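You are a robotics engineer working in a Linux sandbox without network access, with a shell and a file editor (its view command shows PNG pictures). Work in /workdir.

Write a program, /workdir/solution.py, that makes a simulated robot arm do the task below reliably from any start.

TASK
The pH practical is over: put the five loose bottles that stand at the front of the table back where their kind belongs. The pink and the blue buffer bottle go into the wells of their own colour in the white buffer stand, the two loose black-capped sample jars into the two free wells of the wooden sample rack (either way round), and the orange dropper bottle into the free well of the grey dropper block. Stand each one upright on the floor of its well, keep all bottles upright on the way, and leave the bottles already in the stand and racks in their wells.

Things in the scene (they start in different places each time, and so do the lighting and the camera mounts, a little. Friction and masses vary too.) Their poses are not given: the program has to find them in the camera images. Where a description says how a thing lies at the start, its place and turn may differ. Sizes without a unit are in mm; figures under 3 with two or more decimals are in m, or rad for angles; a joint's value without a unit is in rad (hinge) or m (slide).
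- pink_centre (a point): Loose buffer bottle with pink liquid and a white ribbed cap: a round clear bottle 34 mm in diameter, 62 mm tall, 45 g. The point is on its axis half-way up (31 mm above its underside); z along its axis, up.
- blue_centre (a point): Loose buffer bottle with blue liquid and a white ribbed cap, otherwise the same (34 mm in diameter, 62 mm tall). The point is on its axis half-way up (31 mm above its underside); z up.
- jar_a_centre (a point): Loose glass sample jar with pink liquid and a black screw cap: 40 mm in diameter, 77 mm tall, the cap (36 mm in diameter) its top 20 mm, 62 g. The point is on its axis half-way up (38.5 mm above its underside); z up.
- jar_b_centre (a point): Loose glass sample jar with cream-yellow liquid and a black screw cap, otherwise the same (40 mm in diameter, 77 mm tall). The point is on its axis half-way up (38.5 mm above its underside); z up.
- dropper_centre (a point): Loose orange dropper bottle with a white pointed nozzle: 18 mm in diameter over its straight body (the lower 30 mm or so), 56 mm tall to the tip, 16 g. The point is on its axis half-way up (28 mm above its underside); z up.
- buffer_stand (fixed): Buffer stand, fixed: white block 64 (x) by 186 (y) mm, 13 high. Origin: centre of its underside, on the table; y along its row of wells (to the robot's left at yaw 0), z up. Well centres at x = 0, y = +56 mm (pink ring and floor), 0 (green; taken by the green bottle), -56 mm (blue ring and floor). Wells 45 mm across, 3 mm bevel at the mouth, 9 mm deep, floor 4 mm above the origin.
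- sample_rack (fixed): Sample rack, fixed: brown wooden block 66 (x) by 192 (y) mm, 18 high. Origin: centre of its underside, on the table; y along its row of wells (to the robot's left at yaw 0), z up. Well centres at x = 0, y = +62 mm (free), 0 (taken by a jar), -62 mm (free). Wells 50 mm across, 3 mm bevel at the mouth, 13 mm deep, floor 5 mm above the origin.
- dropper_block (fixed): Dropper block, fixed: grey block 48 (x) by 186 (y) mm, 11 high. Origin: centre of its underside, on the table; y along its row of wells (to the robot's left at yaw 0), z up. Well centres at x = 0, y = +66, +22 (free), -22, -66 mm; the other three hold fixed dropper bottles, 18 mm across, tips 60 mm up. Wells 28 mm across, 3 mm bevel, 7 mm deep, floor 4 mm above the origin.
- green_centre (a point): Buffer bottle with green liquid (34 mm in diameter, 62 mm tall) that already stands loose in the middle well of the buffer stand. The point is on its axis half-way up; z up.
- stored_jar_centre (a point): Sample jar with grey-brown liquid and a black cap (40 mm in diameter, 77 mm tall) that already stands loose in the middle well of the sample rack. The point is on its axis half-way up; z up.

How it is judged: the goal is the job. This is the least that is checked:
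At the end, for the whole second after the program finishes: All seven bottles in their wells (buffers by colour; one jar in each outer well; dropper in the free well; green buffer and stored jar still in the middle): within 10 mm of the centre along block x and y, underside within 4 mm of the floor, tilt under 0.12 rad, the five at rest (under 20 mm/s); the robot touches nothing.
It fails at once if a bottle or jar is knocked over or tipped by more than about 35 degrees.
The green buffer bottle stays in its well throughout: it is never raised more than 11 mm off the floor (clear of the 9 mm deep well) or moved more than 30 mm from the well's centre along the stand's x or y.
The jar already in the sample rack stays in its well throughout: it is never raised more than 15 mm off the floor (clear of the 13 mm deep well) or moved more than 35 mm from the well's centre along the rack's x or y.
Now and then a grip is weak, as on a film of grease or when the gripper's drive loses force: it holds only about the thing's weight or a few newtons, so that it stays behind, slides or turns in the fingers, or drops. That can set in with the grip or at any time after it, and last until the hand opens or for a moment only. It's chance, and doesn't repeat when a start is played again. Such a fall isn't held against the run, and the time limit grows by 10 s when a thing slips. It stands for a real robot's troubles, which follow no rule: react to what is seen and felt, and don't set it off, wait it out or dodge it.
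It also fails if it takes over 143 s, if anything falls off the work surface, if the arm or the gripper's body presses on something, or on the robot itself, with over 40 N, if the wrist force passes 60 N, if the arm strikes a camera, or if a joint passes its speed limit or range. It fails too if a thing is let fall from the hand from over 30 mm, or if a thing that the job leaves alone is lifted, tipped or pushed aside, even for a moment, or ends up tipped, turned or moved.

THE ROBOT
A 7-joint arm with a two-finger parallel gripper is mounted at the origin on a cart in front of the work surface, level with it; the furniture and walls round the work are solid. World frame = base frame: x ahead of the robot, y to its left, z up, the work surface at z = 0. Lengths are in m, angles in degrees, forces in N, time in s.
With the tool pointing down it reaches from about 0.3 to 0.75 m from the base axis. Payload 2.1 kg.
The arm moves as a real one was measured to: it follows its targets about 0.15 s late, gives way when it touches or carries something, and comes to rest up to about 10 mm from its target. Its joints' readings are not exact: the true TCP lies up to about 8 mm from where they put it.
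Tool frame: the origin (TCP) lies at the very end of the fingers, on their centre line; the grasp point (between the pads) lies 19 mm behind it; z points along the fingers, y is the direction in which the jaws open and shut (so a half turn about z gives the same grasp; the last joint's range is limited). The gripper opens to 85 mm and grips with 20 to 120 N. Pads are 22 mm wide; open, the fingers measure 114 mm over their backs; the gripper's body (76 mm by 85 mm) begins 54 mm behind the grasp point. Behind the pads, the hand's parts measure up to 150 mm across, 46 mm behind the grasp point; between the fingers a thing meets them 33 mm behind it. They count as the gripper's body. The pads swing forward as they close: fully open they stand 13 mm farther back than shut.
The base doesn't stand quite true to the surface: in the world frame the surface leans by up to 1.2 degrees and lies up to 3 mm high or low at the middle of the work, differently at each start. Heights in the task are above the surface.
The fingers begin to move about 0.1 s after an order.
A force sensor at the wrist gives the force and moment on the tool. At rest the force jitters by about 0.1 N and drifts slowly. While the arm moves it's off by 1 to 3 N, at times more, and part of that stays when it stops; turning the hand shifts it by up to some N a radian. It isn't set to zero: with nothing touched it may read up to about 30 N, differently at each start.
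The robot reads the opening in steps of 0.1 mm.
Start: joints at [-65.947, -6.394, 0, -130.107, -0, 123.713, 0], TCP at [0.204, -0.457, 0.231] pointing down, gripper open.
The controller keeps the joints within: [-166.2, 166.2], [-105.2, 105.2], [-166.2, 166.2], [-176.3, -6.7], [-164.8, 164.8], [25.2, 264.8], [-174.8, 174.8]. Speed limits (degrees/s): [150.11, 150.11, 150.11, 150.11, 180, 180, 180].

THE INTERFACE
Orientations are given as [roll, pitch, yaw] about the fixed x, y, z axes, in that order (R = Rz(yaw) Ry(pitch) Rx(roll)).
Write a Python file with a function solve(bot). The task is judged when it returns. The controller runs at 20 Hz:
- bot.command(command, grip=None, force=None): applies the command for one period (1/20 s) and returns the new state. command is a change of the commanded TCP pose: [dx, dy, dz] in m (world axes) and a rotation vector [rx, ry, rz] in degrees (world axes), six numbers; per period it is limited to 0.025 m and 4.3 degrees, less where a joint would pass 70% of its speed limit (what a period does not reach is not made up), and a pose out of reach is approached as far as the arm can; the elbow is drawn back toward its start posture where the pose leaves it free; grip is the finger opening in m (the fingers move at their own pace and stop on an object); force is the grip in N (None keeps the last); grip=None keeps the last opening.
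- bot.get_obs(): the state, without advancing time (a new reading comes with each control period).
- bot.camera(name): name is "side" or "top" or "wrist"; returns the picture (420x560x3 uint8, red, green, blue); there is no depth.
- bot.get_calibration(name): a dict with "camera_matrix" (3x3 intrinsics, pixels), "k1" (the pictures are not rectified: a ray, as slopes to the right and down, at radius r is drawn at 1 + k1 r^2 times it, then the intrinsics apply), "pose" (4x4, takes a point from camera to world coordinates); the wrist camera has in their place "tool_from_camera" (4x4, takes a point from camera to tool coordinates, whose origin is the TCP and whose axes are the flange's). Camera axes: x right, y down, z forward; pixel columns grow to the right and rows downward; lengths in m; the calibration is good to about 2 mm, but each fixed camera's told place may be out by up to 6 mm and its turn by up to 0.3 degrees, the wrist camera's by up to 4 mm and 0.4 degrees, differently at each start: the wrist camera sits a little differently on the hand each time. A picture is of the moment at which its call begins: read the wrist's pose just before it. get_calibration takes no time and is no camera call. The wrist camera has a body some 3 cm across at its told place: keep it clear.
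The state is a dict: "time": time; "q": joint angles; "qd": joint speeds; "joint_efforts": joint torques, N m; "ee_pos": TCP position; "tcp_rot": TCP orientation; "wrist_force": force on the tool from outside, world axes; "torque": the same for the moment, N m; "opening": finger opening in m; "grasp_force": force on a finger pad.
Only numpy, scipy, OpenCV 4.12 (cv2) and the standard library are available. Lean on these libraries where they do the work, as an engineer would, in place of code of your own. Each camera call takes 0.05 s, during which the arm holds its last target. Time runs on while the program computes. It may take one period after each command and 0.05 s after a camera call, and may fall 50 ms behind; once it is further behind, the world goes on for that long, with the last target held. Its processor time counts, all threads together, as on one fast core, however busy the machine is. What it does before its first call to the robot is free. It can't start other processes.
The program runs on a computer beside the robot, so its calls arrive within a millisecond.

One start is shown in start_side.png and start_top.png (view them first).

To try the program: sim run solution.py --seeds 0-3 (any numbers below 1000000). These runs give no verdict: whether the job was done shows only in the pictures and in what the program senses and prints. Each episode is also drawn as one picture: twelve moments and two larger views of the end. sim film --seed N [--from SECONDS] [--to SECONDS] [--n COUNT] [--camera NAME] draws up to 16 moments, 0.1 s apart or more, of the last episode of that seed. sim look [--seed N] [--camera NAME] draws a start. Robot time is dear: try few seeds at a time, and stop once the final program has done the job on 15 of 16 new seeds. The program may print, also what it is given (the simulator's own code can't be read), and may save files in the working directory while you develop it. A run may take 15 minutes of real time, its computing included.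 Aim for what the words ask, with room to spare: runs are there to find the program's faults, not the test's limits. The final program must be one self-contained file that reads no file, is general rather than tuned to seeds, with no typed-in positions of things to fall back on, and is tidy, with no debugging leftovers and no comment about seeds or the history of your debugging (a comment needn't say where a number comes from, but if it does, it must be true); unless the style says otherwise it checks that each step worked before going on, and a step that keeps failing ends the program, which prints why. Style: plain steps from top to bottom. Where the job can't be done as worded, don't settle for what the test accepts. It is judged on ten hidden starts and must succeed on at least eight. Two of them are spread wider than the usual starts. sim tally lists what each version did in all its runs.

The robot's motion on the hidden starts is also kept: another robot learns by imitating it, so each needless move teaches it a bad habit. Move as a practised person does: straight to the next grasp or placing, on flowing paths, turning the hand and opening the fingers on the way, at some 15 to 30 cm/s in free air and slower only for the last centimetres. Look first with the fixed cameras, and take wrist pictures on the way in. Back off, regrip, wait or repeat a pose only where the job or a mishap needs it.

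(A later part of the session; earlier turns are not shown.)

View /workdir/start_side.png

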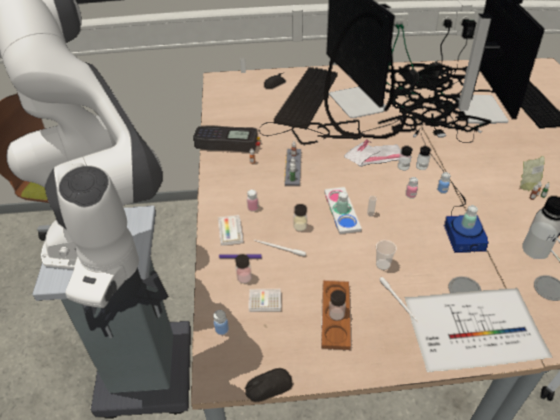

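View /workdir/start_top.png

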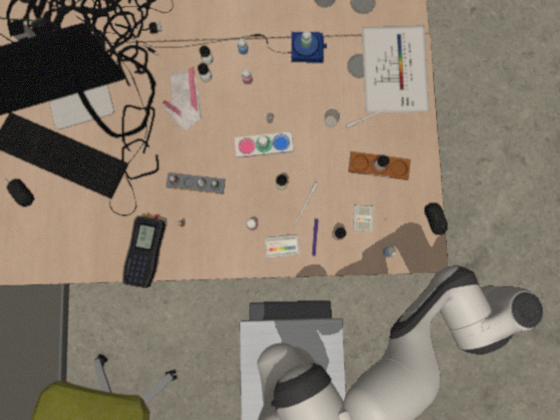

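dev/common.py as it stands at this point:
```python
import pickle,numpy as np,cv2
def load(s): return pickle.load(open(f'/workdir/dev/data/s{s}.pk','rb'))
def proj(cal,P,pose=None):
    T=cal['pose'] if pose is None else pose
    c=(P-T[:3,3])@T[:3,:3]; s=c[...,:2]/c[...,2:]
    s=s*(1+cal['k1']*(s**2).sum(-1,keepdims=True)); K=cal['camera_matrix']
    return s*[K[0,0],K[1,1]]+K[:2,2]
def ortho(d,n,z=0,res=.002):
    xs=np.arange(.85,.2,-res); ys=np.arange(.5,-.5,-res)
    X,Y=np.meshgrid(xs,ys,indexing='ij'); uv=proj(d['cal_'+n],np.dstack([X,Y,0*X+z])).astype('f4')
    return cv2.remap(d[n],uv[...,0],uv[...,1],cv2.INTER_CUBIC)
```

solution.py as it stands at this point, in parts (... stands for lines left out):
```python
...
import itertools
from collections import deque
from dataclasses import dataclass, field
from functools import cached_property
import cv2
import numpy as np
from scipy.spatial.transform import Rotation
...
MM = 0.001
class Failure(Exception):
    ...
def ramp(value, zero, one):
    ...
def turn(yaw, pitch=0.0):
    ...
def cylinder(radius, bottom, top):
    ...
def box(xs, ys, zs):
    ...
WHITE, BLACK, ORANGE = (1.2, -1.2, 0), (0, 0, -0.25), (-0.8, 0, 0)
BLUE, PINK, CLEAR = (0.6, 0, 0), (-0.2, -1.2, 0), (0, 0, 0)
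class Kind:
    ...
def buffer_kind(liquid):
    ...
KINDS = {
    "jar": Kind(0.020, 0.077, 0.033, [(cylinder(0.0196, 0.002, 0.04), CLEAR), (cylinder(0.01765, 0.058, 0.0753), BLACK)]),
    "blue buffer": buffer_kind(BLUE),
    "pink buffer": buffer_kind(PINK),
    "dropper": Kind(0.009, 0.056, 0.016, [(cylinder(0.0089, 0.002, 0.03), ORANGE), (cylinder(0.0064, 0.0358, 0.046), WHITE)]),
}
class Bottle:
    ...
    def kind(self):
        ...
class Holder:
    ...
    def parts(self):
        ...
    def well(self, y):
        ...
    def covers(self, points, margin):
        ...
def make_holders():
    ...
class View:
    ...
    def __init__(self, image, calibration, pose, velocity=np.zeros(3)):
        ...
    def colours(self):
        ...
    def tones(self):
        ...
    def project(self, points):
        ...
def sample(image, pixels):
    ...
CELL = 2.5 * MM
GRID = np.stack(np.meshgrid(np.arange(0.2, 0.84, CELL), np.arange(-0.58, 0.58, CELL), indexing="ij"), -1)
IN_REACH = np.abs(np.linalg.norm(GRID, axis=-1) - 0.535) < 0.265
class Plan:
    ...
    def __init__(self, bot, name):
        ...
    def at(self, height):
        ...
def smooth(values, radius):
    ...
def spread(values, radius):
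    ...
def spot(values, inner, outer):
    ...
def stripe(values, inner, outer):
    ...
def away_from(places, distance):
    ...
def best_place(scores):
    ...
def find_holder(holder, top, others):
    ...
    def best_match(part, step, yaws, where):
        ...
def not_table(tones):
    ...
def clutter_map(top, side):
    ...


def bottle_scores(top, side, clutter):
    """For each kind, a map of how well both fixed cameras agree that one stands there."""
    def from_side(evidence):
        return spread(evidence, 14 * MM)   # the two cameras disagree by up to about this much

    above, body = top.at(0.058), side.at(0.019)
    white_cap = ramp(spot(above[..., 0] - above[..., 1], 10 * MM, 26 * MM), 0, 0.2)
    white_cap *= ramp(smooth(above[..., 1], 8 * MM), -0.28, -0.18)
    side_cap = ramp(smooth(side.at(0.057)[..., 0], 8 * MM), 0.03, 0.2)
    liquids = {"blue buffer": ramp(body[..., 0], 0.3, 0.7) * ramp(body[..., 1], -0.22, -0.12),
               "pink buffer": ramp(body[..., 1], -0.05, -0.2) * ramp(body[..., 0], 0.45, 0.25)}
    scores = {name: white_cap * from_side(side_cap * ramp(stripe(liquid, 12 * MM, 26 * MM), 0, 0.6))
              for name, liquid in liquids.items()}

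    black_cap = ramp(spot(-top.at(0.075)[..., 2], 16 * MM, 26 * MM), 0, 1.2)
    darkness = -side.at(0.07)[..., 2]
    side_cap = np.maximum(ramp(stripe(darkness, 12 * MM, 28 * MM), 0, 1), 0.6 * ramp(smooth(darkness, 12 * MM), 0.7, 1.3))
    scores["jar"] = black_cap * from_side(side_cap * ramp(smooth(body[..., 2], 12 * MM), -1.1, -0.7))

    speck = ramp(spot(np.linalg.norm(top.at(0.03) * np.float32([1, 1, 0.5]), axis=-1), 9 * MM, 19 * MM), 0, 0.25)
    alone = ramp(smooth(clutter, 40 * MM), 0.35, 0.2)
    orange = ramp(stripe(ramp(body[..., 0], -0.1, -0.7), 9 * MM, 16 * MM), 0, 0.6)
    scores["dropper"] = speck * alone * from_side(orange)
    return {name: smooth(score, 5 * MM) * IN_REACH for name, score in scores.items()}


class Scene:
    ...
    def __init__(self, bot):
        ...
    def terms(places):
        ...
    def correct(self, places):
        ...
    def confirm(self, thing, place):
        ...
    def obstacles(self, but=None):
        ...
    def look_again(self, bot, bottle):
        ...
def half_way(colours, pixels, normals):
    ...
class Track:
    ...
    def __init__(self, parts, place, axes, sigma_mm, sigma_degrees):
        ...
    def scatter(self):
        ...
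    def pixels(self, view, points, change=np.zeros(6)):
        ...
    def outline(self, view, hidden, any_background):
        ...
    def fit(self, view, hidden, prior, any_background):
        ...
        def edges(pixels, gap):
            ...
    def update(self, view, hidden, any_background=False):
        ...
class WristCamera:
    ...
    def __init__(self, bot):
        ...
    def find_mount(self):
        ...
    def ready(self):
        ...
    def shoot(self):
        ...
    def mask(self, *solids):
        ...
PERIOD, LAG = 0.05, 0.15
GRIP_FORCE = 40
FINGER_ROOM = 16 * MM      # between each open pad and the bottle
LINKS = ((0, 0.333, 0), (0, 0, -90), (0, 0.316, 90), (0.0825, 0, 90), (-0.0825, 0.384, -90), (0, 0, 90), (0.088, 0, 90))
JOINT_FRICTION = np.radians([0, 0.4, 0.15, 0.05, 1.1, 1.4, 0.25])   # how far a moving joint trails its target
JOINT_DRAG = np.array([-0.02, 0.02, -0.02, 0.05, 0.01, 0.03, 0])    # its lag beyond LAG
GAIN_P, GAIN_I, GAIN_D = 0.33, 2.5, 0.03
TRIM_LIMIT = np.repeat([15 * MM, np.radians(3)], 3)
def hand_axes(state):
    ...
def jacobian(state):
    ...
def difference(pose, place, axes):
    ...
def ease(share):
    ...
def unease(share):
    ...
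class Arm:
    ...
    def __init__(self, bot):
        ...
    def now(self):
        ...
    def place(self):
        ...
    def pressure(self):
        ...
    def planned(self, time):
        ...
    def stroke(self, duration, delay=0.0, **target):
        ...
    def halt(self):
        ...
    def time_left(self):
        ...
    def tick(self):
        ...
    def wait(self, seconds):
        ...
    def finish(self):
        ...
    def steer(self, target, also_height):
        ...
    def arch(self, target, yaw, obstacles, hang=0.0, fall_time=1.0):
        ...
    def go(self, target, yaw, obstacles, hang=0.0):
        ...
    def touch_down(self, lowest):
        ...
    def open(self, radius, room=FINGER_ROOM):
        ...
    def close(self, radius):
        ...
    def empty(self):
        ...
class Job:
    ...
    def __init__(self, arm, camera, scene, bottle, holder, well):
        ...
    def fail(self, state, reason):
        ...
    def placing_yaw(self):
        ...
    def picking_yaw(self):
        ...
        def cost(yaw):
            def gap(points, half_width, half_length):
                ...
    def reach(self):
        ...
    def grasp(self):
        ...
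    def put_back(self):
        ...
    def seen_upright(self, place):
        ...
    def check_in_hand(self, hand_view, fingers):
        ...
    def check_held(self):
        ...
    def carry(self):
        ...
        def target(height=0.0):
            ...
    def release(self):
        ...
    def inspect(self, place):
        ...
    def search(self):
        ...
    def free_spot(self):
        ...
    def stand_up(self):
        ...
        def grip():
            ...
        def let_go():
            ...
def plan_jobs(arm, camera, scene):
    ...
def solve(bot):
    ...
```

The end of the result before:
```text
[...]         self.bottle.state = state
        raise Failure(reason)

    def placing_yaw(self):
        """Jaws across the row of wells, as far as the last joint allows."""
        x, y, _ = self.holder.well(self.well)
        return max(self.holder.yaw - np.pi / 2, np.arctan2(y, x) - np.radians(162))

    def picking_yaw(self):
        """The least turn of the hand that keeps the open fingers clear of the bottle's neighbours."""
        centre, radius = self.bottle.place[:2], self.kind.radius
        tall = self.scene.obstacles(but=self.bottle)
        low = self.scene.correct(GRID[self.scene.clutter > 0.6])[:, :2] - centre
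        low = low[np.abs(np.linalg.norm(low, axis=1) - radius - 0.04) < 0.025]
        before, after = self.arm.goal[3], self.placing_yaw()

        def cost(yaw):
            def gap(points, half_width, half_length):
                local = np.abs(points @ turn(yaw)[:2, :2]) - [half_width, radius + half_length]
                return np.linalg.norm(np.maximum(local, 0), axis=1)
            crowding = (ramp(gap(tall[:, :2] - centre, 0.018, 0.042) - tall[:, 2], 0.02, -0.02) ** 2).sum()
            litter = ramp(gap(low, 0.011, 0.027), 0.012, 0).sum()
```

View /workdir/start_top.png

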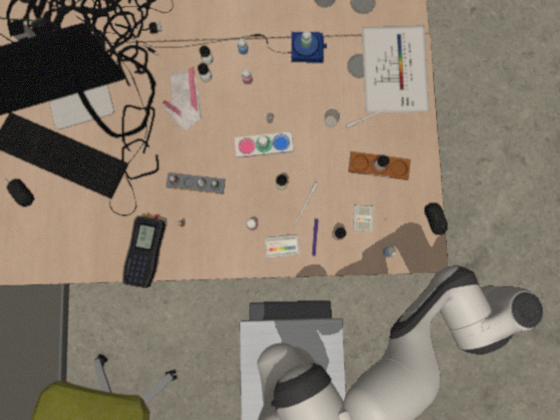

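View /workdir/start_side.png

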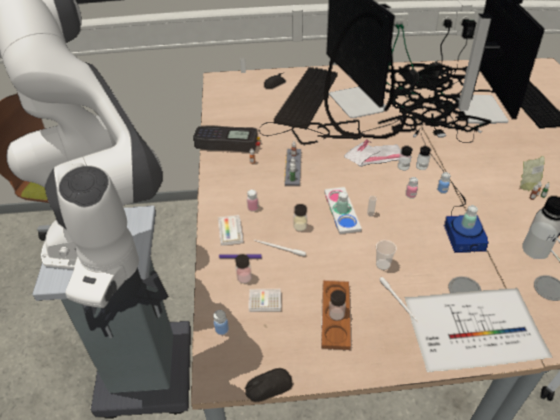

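```bash
cd /workdir/dev; cat > t11.py <<'E'
import sys; sys.path.insert(0,'/workdir')
from solution import *
from common import load
from multiprocessing import Pool
class B:
    def __init__(s,d): s.d=d
    def camera(s,n): return s.d[n]
    def get_obs(s): return s.d['obs']
    def get_calibration(s,n): return s.d['cal_'+n]
k=int(sys.argv[1])
def f(s):
    b=B(load(s));S=Scene(b);top=S.first_top;side=Plan(b,'side');t=S.bottles[k];m=bottle_scores(top,side,S.clutter)[t.name]*S.loose_ground
    a=(m*~away_from([t.place],.002)).max();m2=m*away_from([x.place for x in S.bottles[:max(k+1,2)]],.04);p=best_place(m2)
    ims=[]
    for q in(t.place,p):
        for V in(top.view,side.view):
            c=V.project(q+[0,0,.03]);ims.append(cv2.resize(cv2.getRectSubPix(V.image,(48,48),tuple(map(float,c))),None,fx=3,fy=3,interpolation=cv2.INTER_CUBIC))
    im=np.hstack(ims);cv2.putText(im,'%d %.2f %.2f'%(s,a,m2.max()),(3,14),0,.5,(0,0,255),2)
    return a/(m2.max()+.05),im
r=Pool(4).map(f,[*range(24),*range(100,160)]);r.sort(key=lambda e:e[0]);ims=[np.pad(e[1],((2,2),(6,6),(0,0))) for e in r[:18]]
cv2.imwrite(f'/tmp/k{k}.png',np.vstack([np.hstack(ims[i:i+3]) for i in range(0,18,3)])[...,::-1])
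E
for k in 1 2 3 4; do python3 t11.py $k; done
```

View /tmp/k4.png

View /tmp/k3.png

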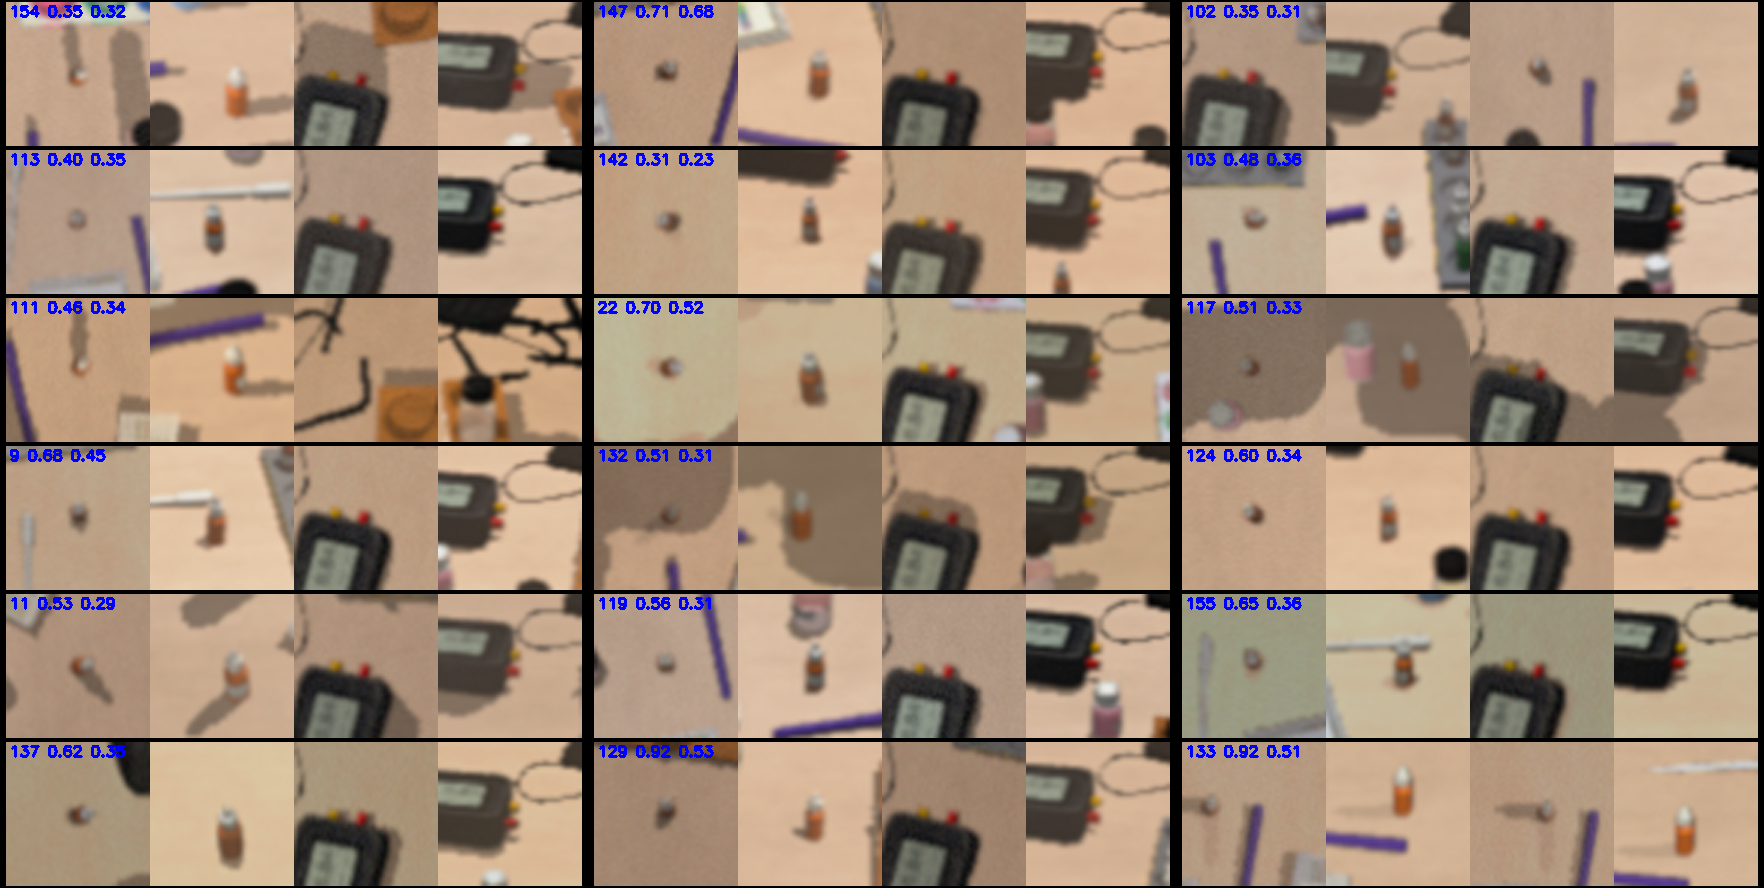

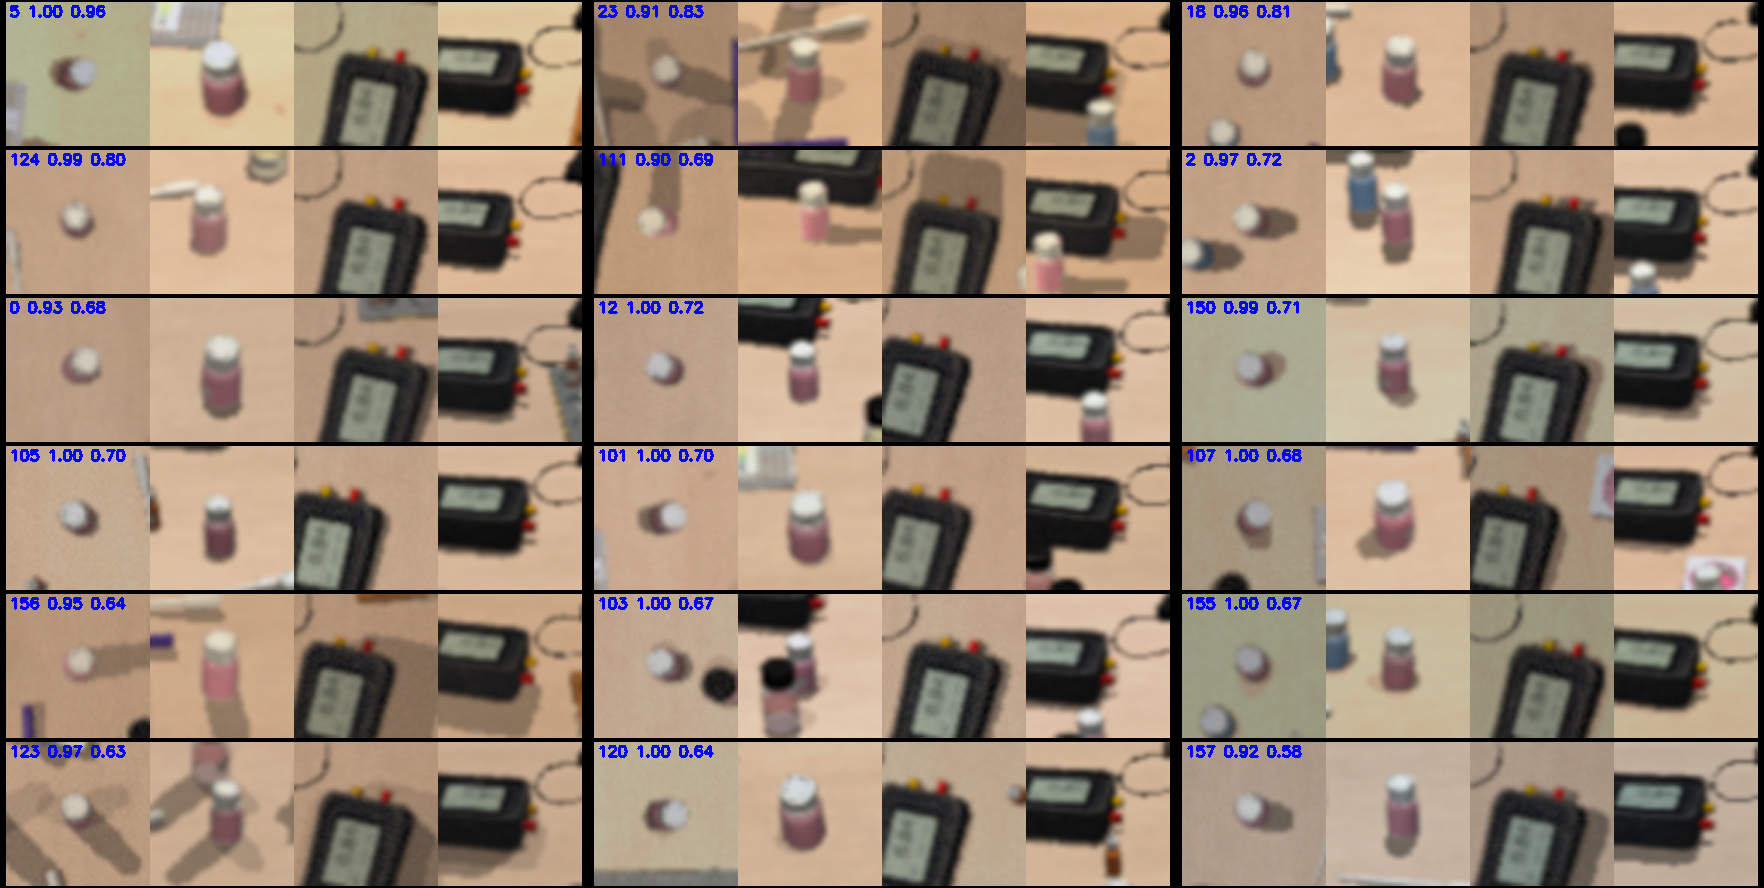

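```bash
cd /workdir; python3 - <<'E'
s=open('solution.py').read()
s=s.replace('''    above, body = top.at(0.058), side.at(0.019)
    white_cap = ramp(spot(above[..., 0] - above[..., 1], 10 * MM, 26 * MM), 0, 0.2)
''','''    above, body, low = top.at(0.058), side.at(0.019), top.at(0.03)
    _, patches, stats, _ = cv2.connectedComponentsWithStats(np.uint8(low[..., 2] < -1.1))
    big_and_black = (patches > 0) & (stats[:, cv2.CC_STAT_AREA] * CELL ** 2 > 0.005)[patches]
    in_the_open = 1 - spread(np.float32(big_and_black), 22 * MM)   # an instrument's plugs resemble small bottles

    white_cap = ramp(spot(above[..., 0] - above[..., 1], 10 * MM, 26 * MM), 0, 0.2) * in_the_open
''')
s=s.replace("np.linalg.norm(top.at(0.03) * np.float32([1, 1, 0.5]), axis=-1), 9","np.linalg.norm(low * np.float32([1, 1, 0.5]), axis=-1), 9")
s=s.replace("alone = ramp(smooth(clutter, 40 * MM), 0.35, 0.2)","alone = ramp(smooth(clutter, 40 * MM), 0.35, 0.2) * in_the_open")
open('solution.py','w').write(s)
E
cd dev; python3 t10.py;for k in 1 2 3 4; do python3 t11.py $k; done; python3 -c "
import cv2,numpy as np
cv2.imwrite('/tmp/k.png',np.vstack([cv2.imread(f'/tmp/k{k}.png')[:n*148] for k,n in ((1,2),(2,1),(3,2),(4,3))]))"
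```

View /tmp/k.png

```text
102 1.0 0.60/0.19 0.53/0.19 0.79/0.02 0.59/0.20 0.35/0.31
113 1.0 0.67/0.23 0.62/0.23 1.00/0.08 1.00/0.20 0.40/0.35
142 1.1 0.67/0.13 0.63/0.13 0.64/0.13 1.00/0.09 0.31/0.23
111 1.2 0.97/0.17 0.87/0.17 1.00/0.06 0.90/0.10 0.46/0.34
132 1.4 0.90/0.19 0.87/0.19 1.00/0.03 1.00/0.58 0.51/0.31
20 1.4 0.85/0.19 0.34/0.19 0.98/0.13 0.97/0.12 0.51/0.03
133 1.6 0.94/0.24 0.53/0.24 1.00/0.09 1.00/0.51 0.92/0.51
154 1.7 0.86/0.16 0.75/0.16 0.91/0.04 0.94/0.02 0.35/0.15
21 1.7 0.55/0.23 0.48/0.23 1.00/0.16 1.00/0.06 0.77/0.19
115 1.7 0.97/0.17 0.37/0.17 0.84/0.12 1.00/0.06 0.46/0.16
153 1.8 0.64/0.25 0.54/0.25 0.99/0.12 0.93/0.04 0.74/0.12
146 1.9 0.72/0.23 0.53/0.23 1.00/0.08 0.91/0.10 0.78/0.20
100 1.9 0.47/0.19 0.46/0.19 1.00/0.13 1.00/0.18 0.58/0.09
10 2.0 0.44/0.12 0.44/0.12 0.56/0.04 0.86/0.07 0.53/0.21
124 2.0 0.94/0.27 0.93/0.27 0.32/0.11 0.99/0.11 0.60/0.04
158 2.1 0.50/0.19 0.49/0.19 0.99/0.05 0.86/0.02 0.98/0.14
122 2.1 0.53/0.19 0.50/0.19 0.99/0.07 0.99/0.06 0.51/0.08
6 2.1 0.55/0.15 0.53/0.15 1.00/0.08 1.00/0.27 0.61/0.24
8 2.2 0.93/0.15 0.44/0.15 0.56/0.06 1.00/0.10 0.67/0.12
13 2.2 0.60/0.21 0.58/0.21 1.00/0.08 0.94/0.15 0.72/0.27
```

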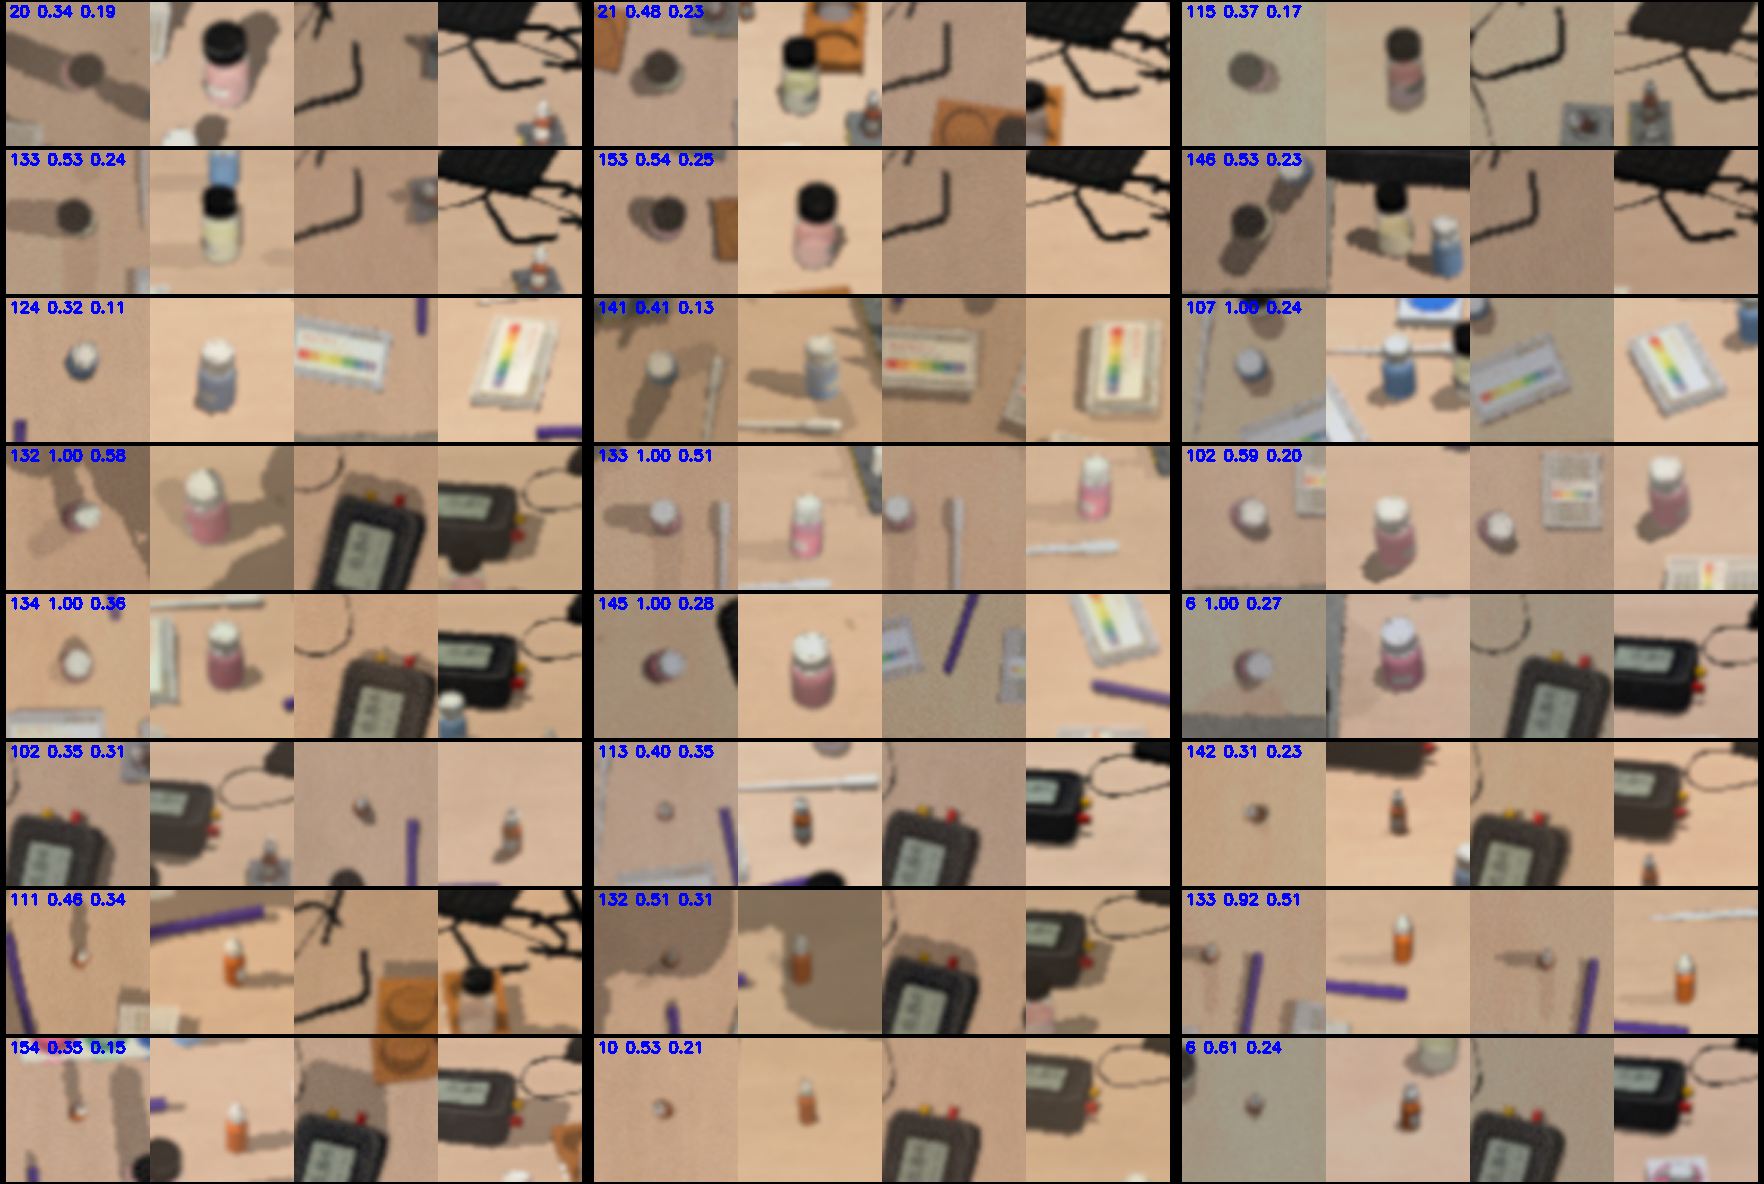

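```bash
cd /workdir; python3 - <<'E'
s=open('solution.py').read()
s=s.replace('''np.uint8(low[..., 2] < -1.1))''','''np.uint8(low[..., 2] - low[..., 0] < -0.9))''')
open('solution.py','w').write(s)
E
cd dev; python3 t10.py;for k in 2 3 4; do python3 t11.py $k; done; python3 -c "
import cv2,numpy as np
cv2.imwrite('/tmp/k.png',np.vstack([cv2.imread(f'/tmp/k{k}.png')[:n*148] for k,n in ((2,1),(3,2),(4,3))]))"
```

View /tmp/k.png

View /tmp/a1.png

```text
111 1.2 0.97/0.17 0.87/0.17 1.00/0.06 0.90/0.10 0.46/0.34
20 1.4 0.85/0.19 0.34/0.19 0.98/0.13 0.97/0.12 0.51/0.03
133 1.6 0.94/0.24 0.53/0.24 1.00/0.09 1.00/0.51 0.92/0.51
21 1.7 0.55/0.23 0.48/0.23 1.00/0.16 1.00/0.00 0.77/0.03
115 1.7 0.97/0.17 0.37/0.17 0.84/0.12 1.00/0.06 0.46/0.16
153 1.8 0.64/0.25 0.54/0.25 0.99/0.12 0.93/0.01 0.74/0.03
146 1.9 0.72/0.23 0.53/0.23 1.00/0.05 0.91/0.03 0.78/0.09
100 1.9 0.47/0.19 0.46/0.19 1.00/0.13 1.00/0.18 0.58/0.06
124 2.0 0.94/0.27 0.93/0.27 0.32/0.11 0.99/0.11 0.60/0.04
158 2.1 0.50/0.19 0.49/0.19 0.99/0.05 0.86/0.01 0.98/0.10
122 2.1 0.53/0.19 0.50/0.19 0.99/0.03 0.99/0.02 0.51/0.02
8 2.2 0.93/0.15 0.44/0.15 0.56/0.06 1.00/0.10 0.67/0.03
102 2.2 0.60/0.19 0.53/0.19 0.79/0.02 0.59/0.20 0.31/0.04
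13 2.2 0.60/0.21 0.58/0.21 1.00/0.08 0.94/0.15 0.72/0.05
113 2.2 0.67/0.23 0.62/0.23 1.00/0.08 1.00/0.20 0.40/0.05
151 2.2 0.53/0.16 0.46/0.16 0.98/0.04 0.91/0.21 0.30/0.07
110 2.3 0.90/0.21 0.58/0.21 0.87/0.16 0.94/0.01 0.59/0.04
125 2.3 0.52/0.17 0.51/0.17 1.00/0.17 1.00/0.07 0.80/0.06
141 2.4 0.93/0.18 0.87/0.18 0.41/0.13 0.94/0.02 0.59/0.08
17 2.4 0.56/0.18 0.56/0.18 1.00/0.12 1.00/0.02 0.67/0.07
```

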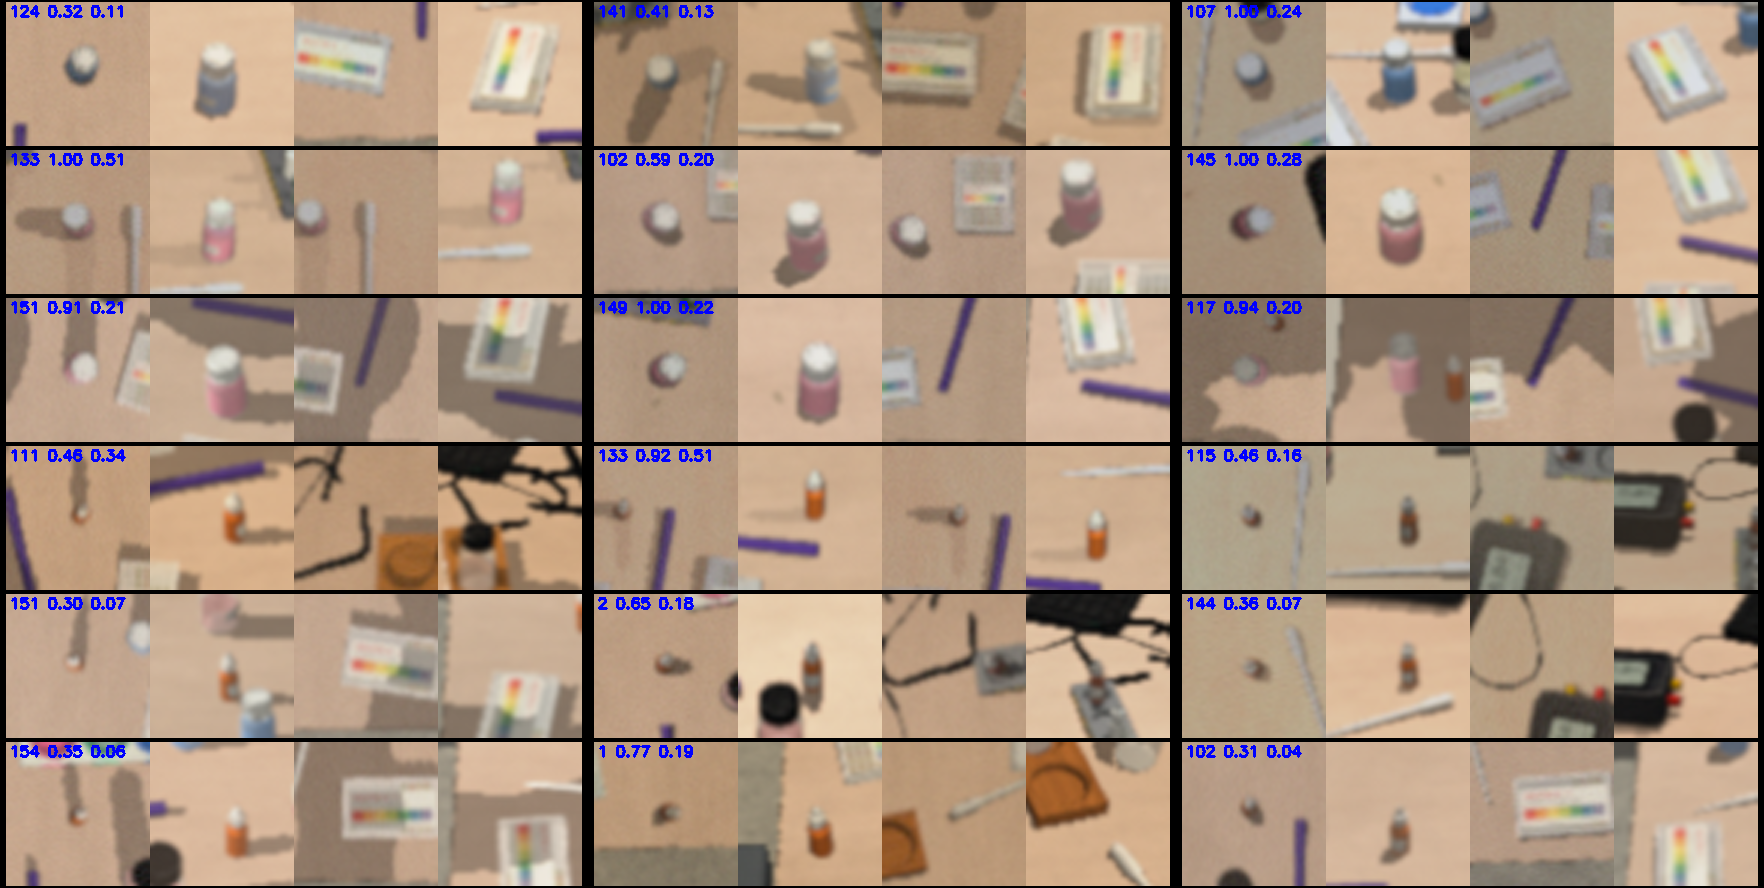

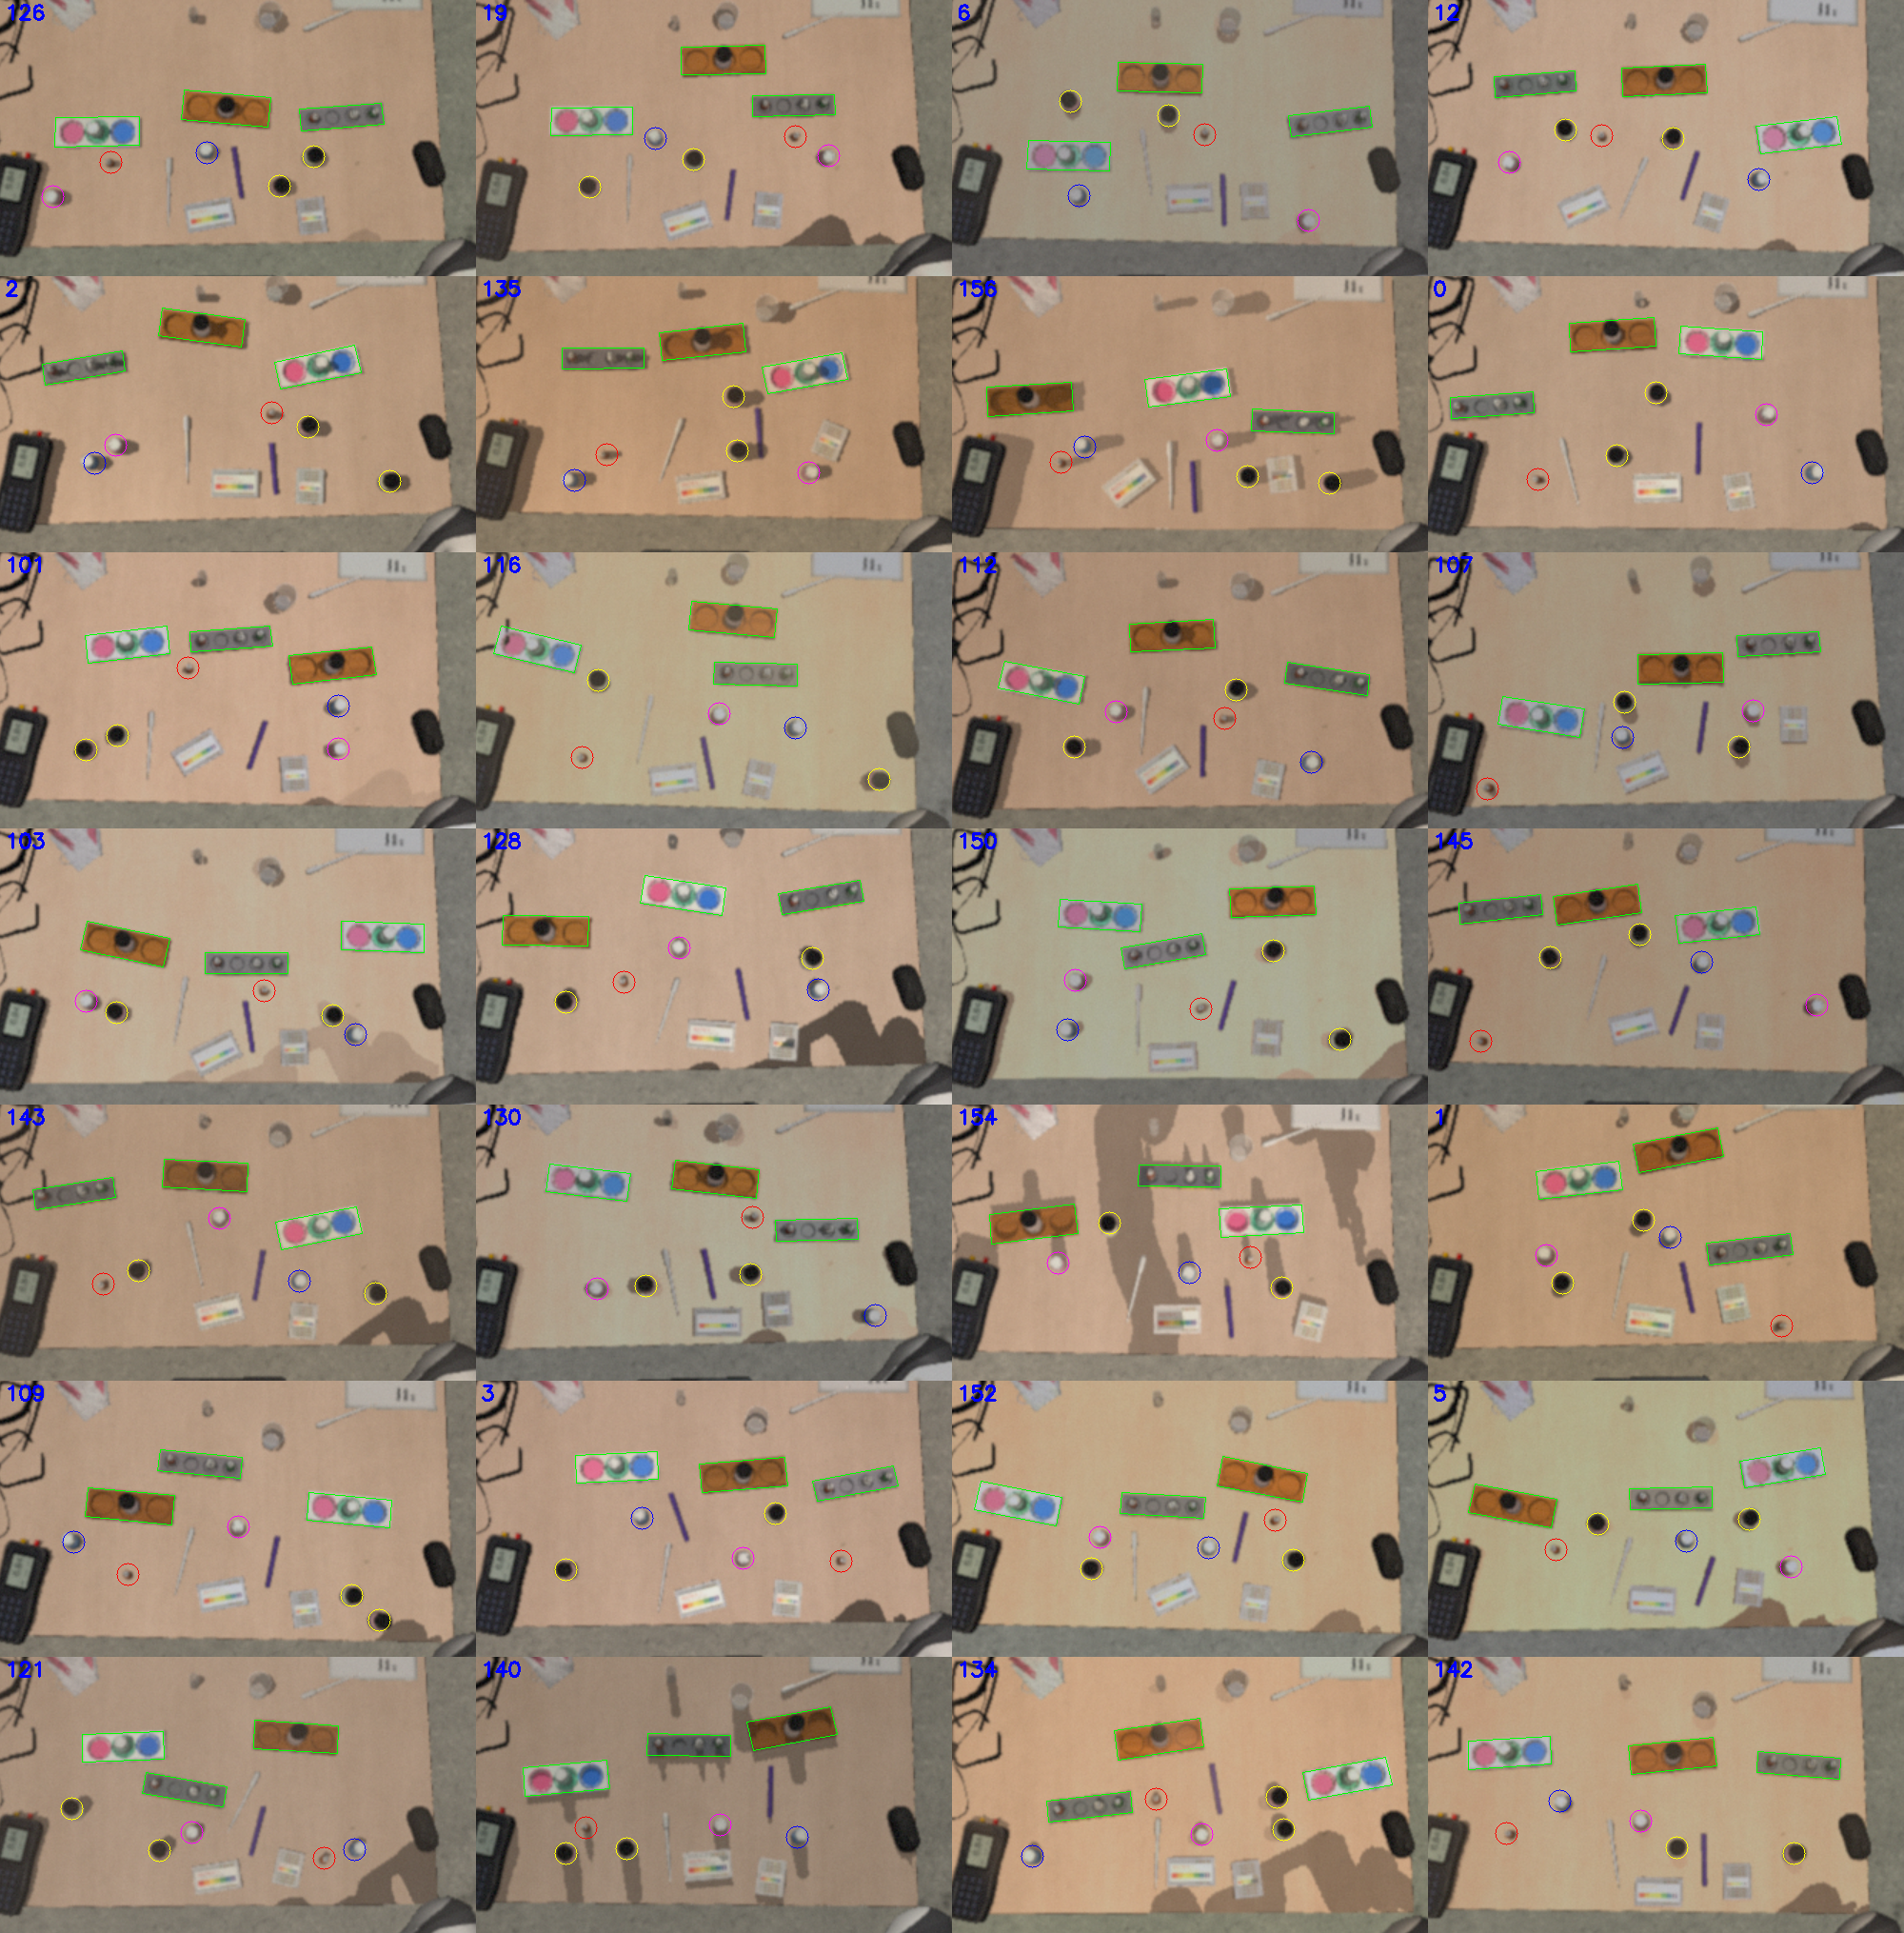

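```bash
cd /workdir; python3 - <<'E'
s=open('solution.py').read()
s=s.replace('''    alone = ramp(smooth(clutter''','''    speck *= ramp(spread(low[..., 0], 8 * MM), 0.8, 0.55)   # nothing blue or violet
    alone = ramp(smooth(clutter''')
open('solution.py','w').write(s)
E
cd dev; python3 t10.py | head -8; cat > t12.py <<'E'
exec(open('t11.py').read().split('k=int')[0])
def f(s):
    b=B(load(s));S=Scene(b);V=S.first_top.view;ims=[]
    for t in S.bottles:
        c=V.project(t.place+[0,0,.045]);ims.append(cv2.resize(cv2.getRectSubPix(V.image,(24,24),tuple(map(float,c))),None,fx=2,fy=2,interpolation=cv2.INTER_CUBIC))
    im=np.hstack(ims);cv2.putText(im,str(s),(1,9),0,.35,(0,0,255),1);return np.pad(im,((1,1),(4,4),(0,0)))
r=Pool(4).map(f,[*range(24),*range(100,160)])
cv2.imwrite('/tmp/k.png',np.vstack([np.hstack(r[i:i+6]) for i in range(0,84,6)])[...,::-1])
E
python3 t12.py
```

View /tmp/k.png

```text
111 1.2 0.97/0.17 0.87/0.17 1.00/0.06 0.90/0.10 0.46/0.34
20 1.4 0.85/0.19 0.34/0.19 0.98/0.13 0.97/0.12 0.51/0.03
133 1.6 0.94/0.24 0.53/0.24 1.00/0.09 1.00/0.51 0.92/0.51
21 1.7 0.55/0.23 0.48/0.23 1.00/0.16 1.00/0.00 0.77/0.03
115 1.7 0.97/0.17 0.37/0.17 0.84/0.12 1.00/0.06 0.46/0.16
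153 1.8 0.64/0.25 0.54/0.25 0.99/0.12 0.93/0.01 0.74/0.03
146 1.9 0.72/0.23 0.53/0.23 1.00/0.05 0.91/0.03 0.78/0.09
100 1.9 0.47/0.19 0.46/0.19 1.00/0.13 1.00/0.18 0.58/0.06
```

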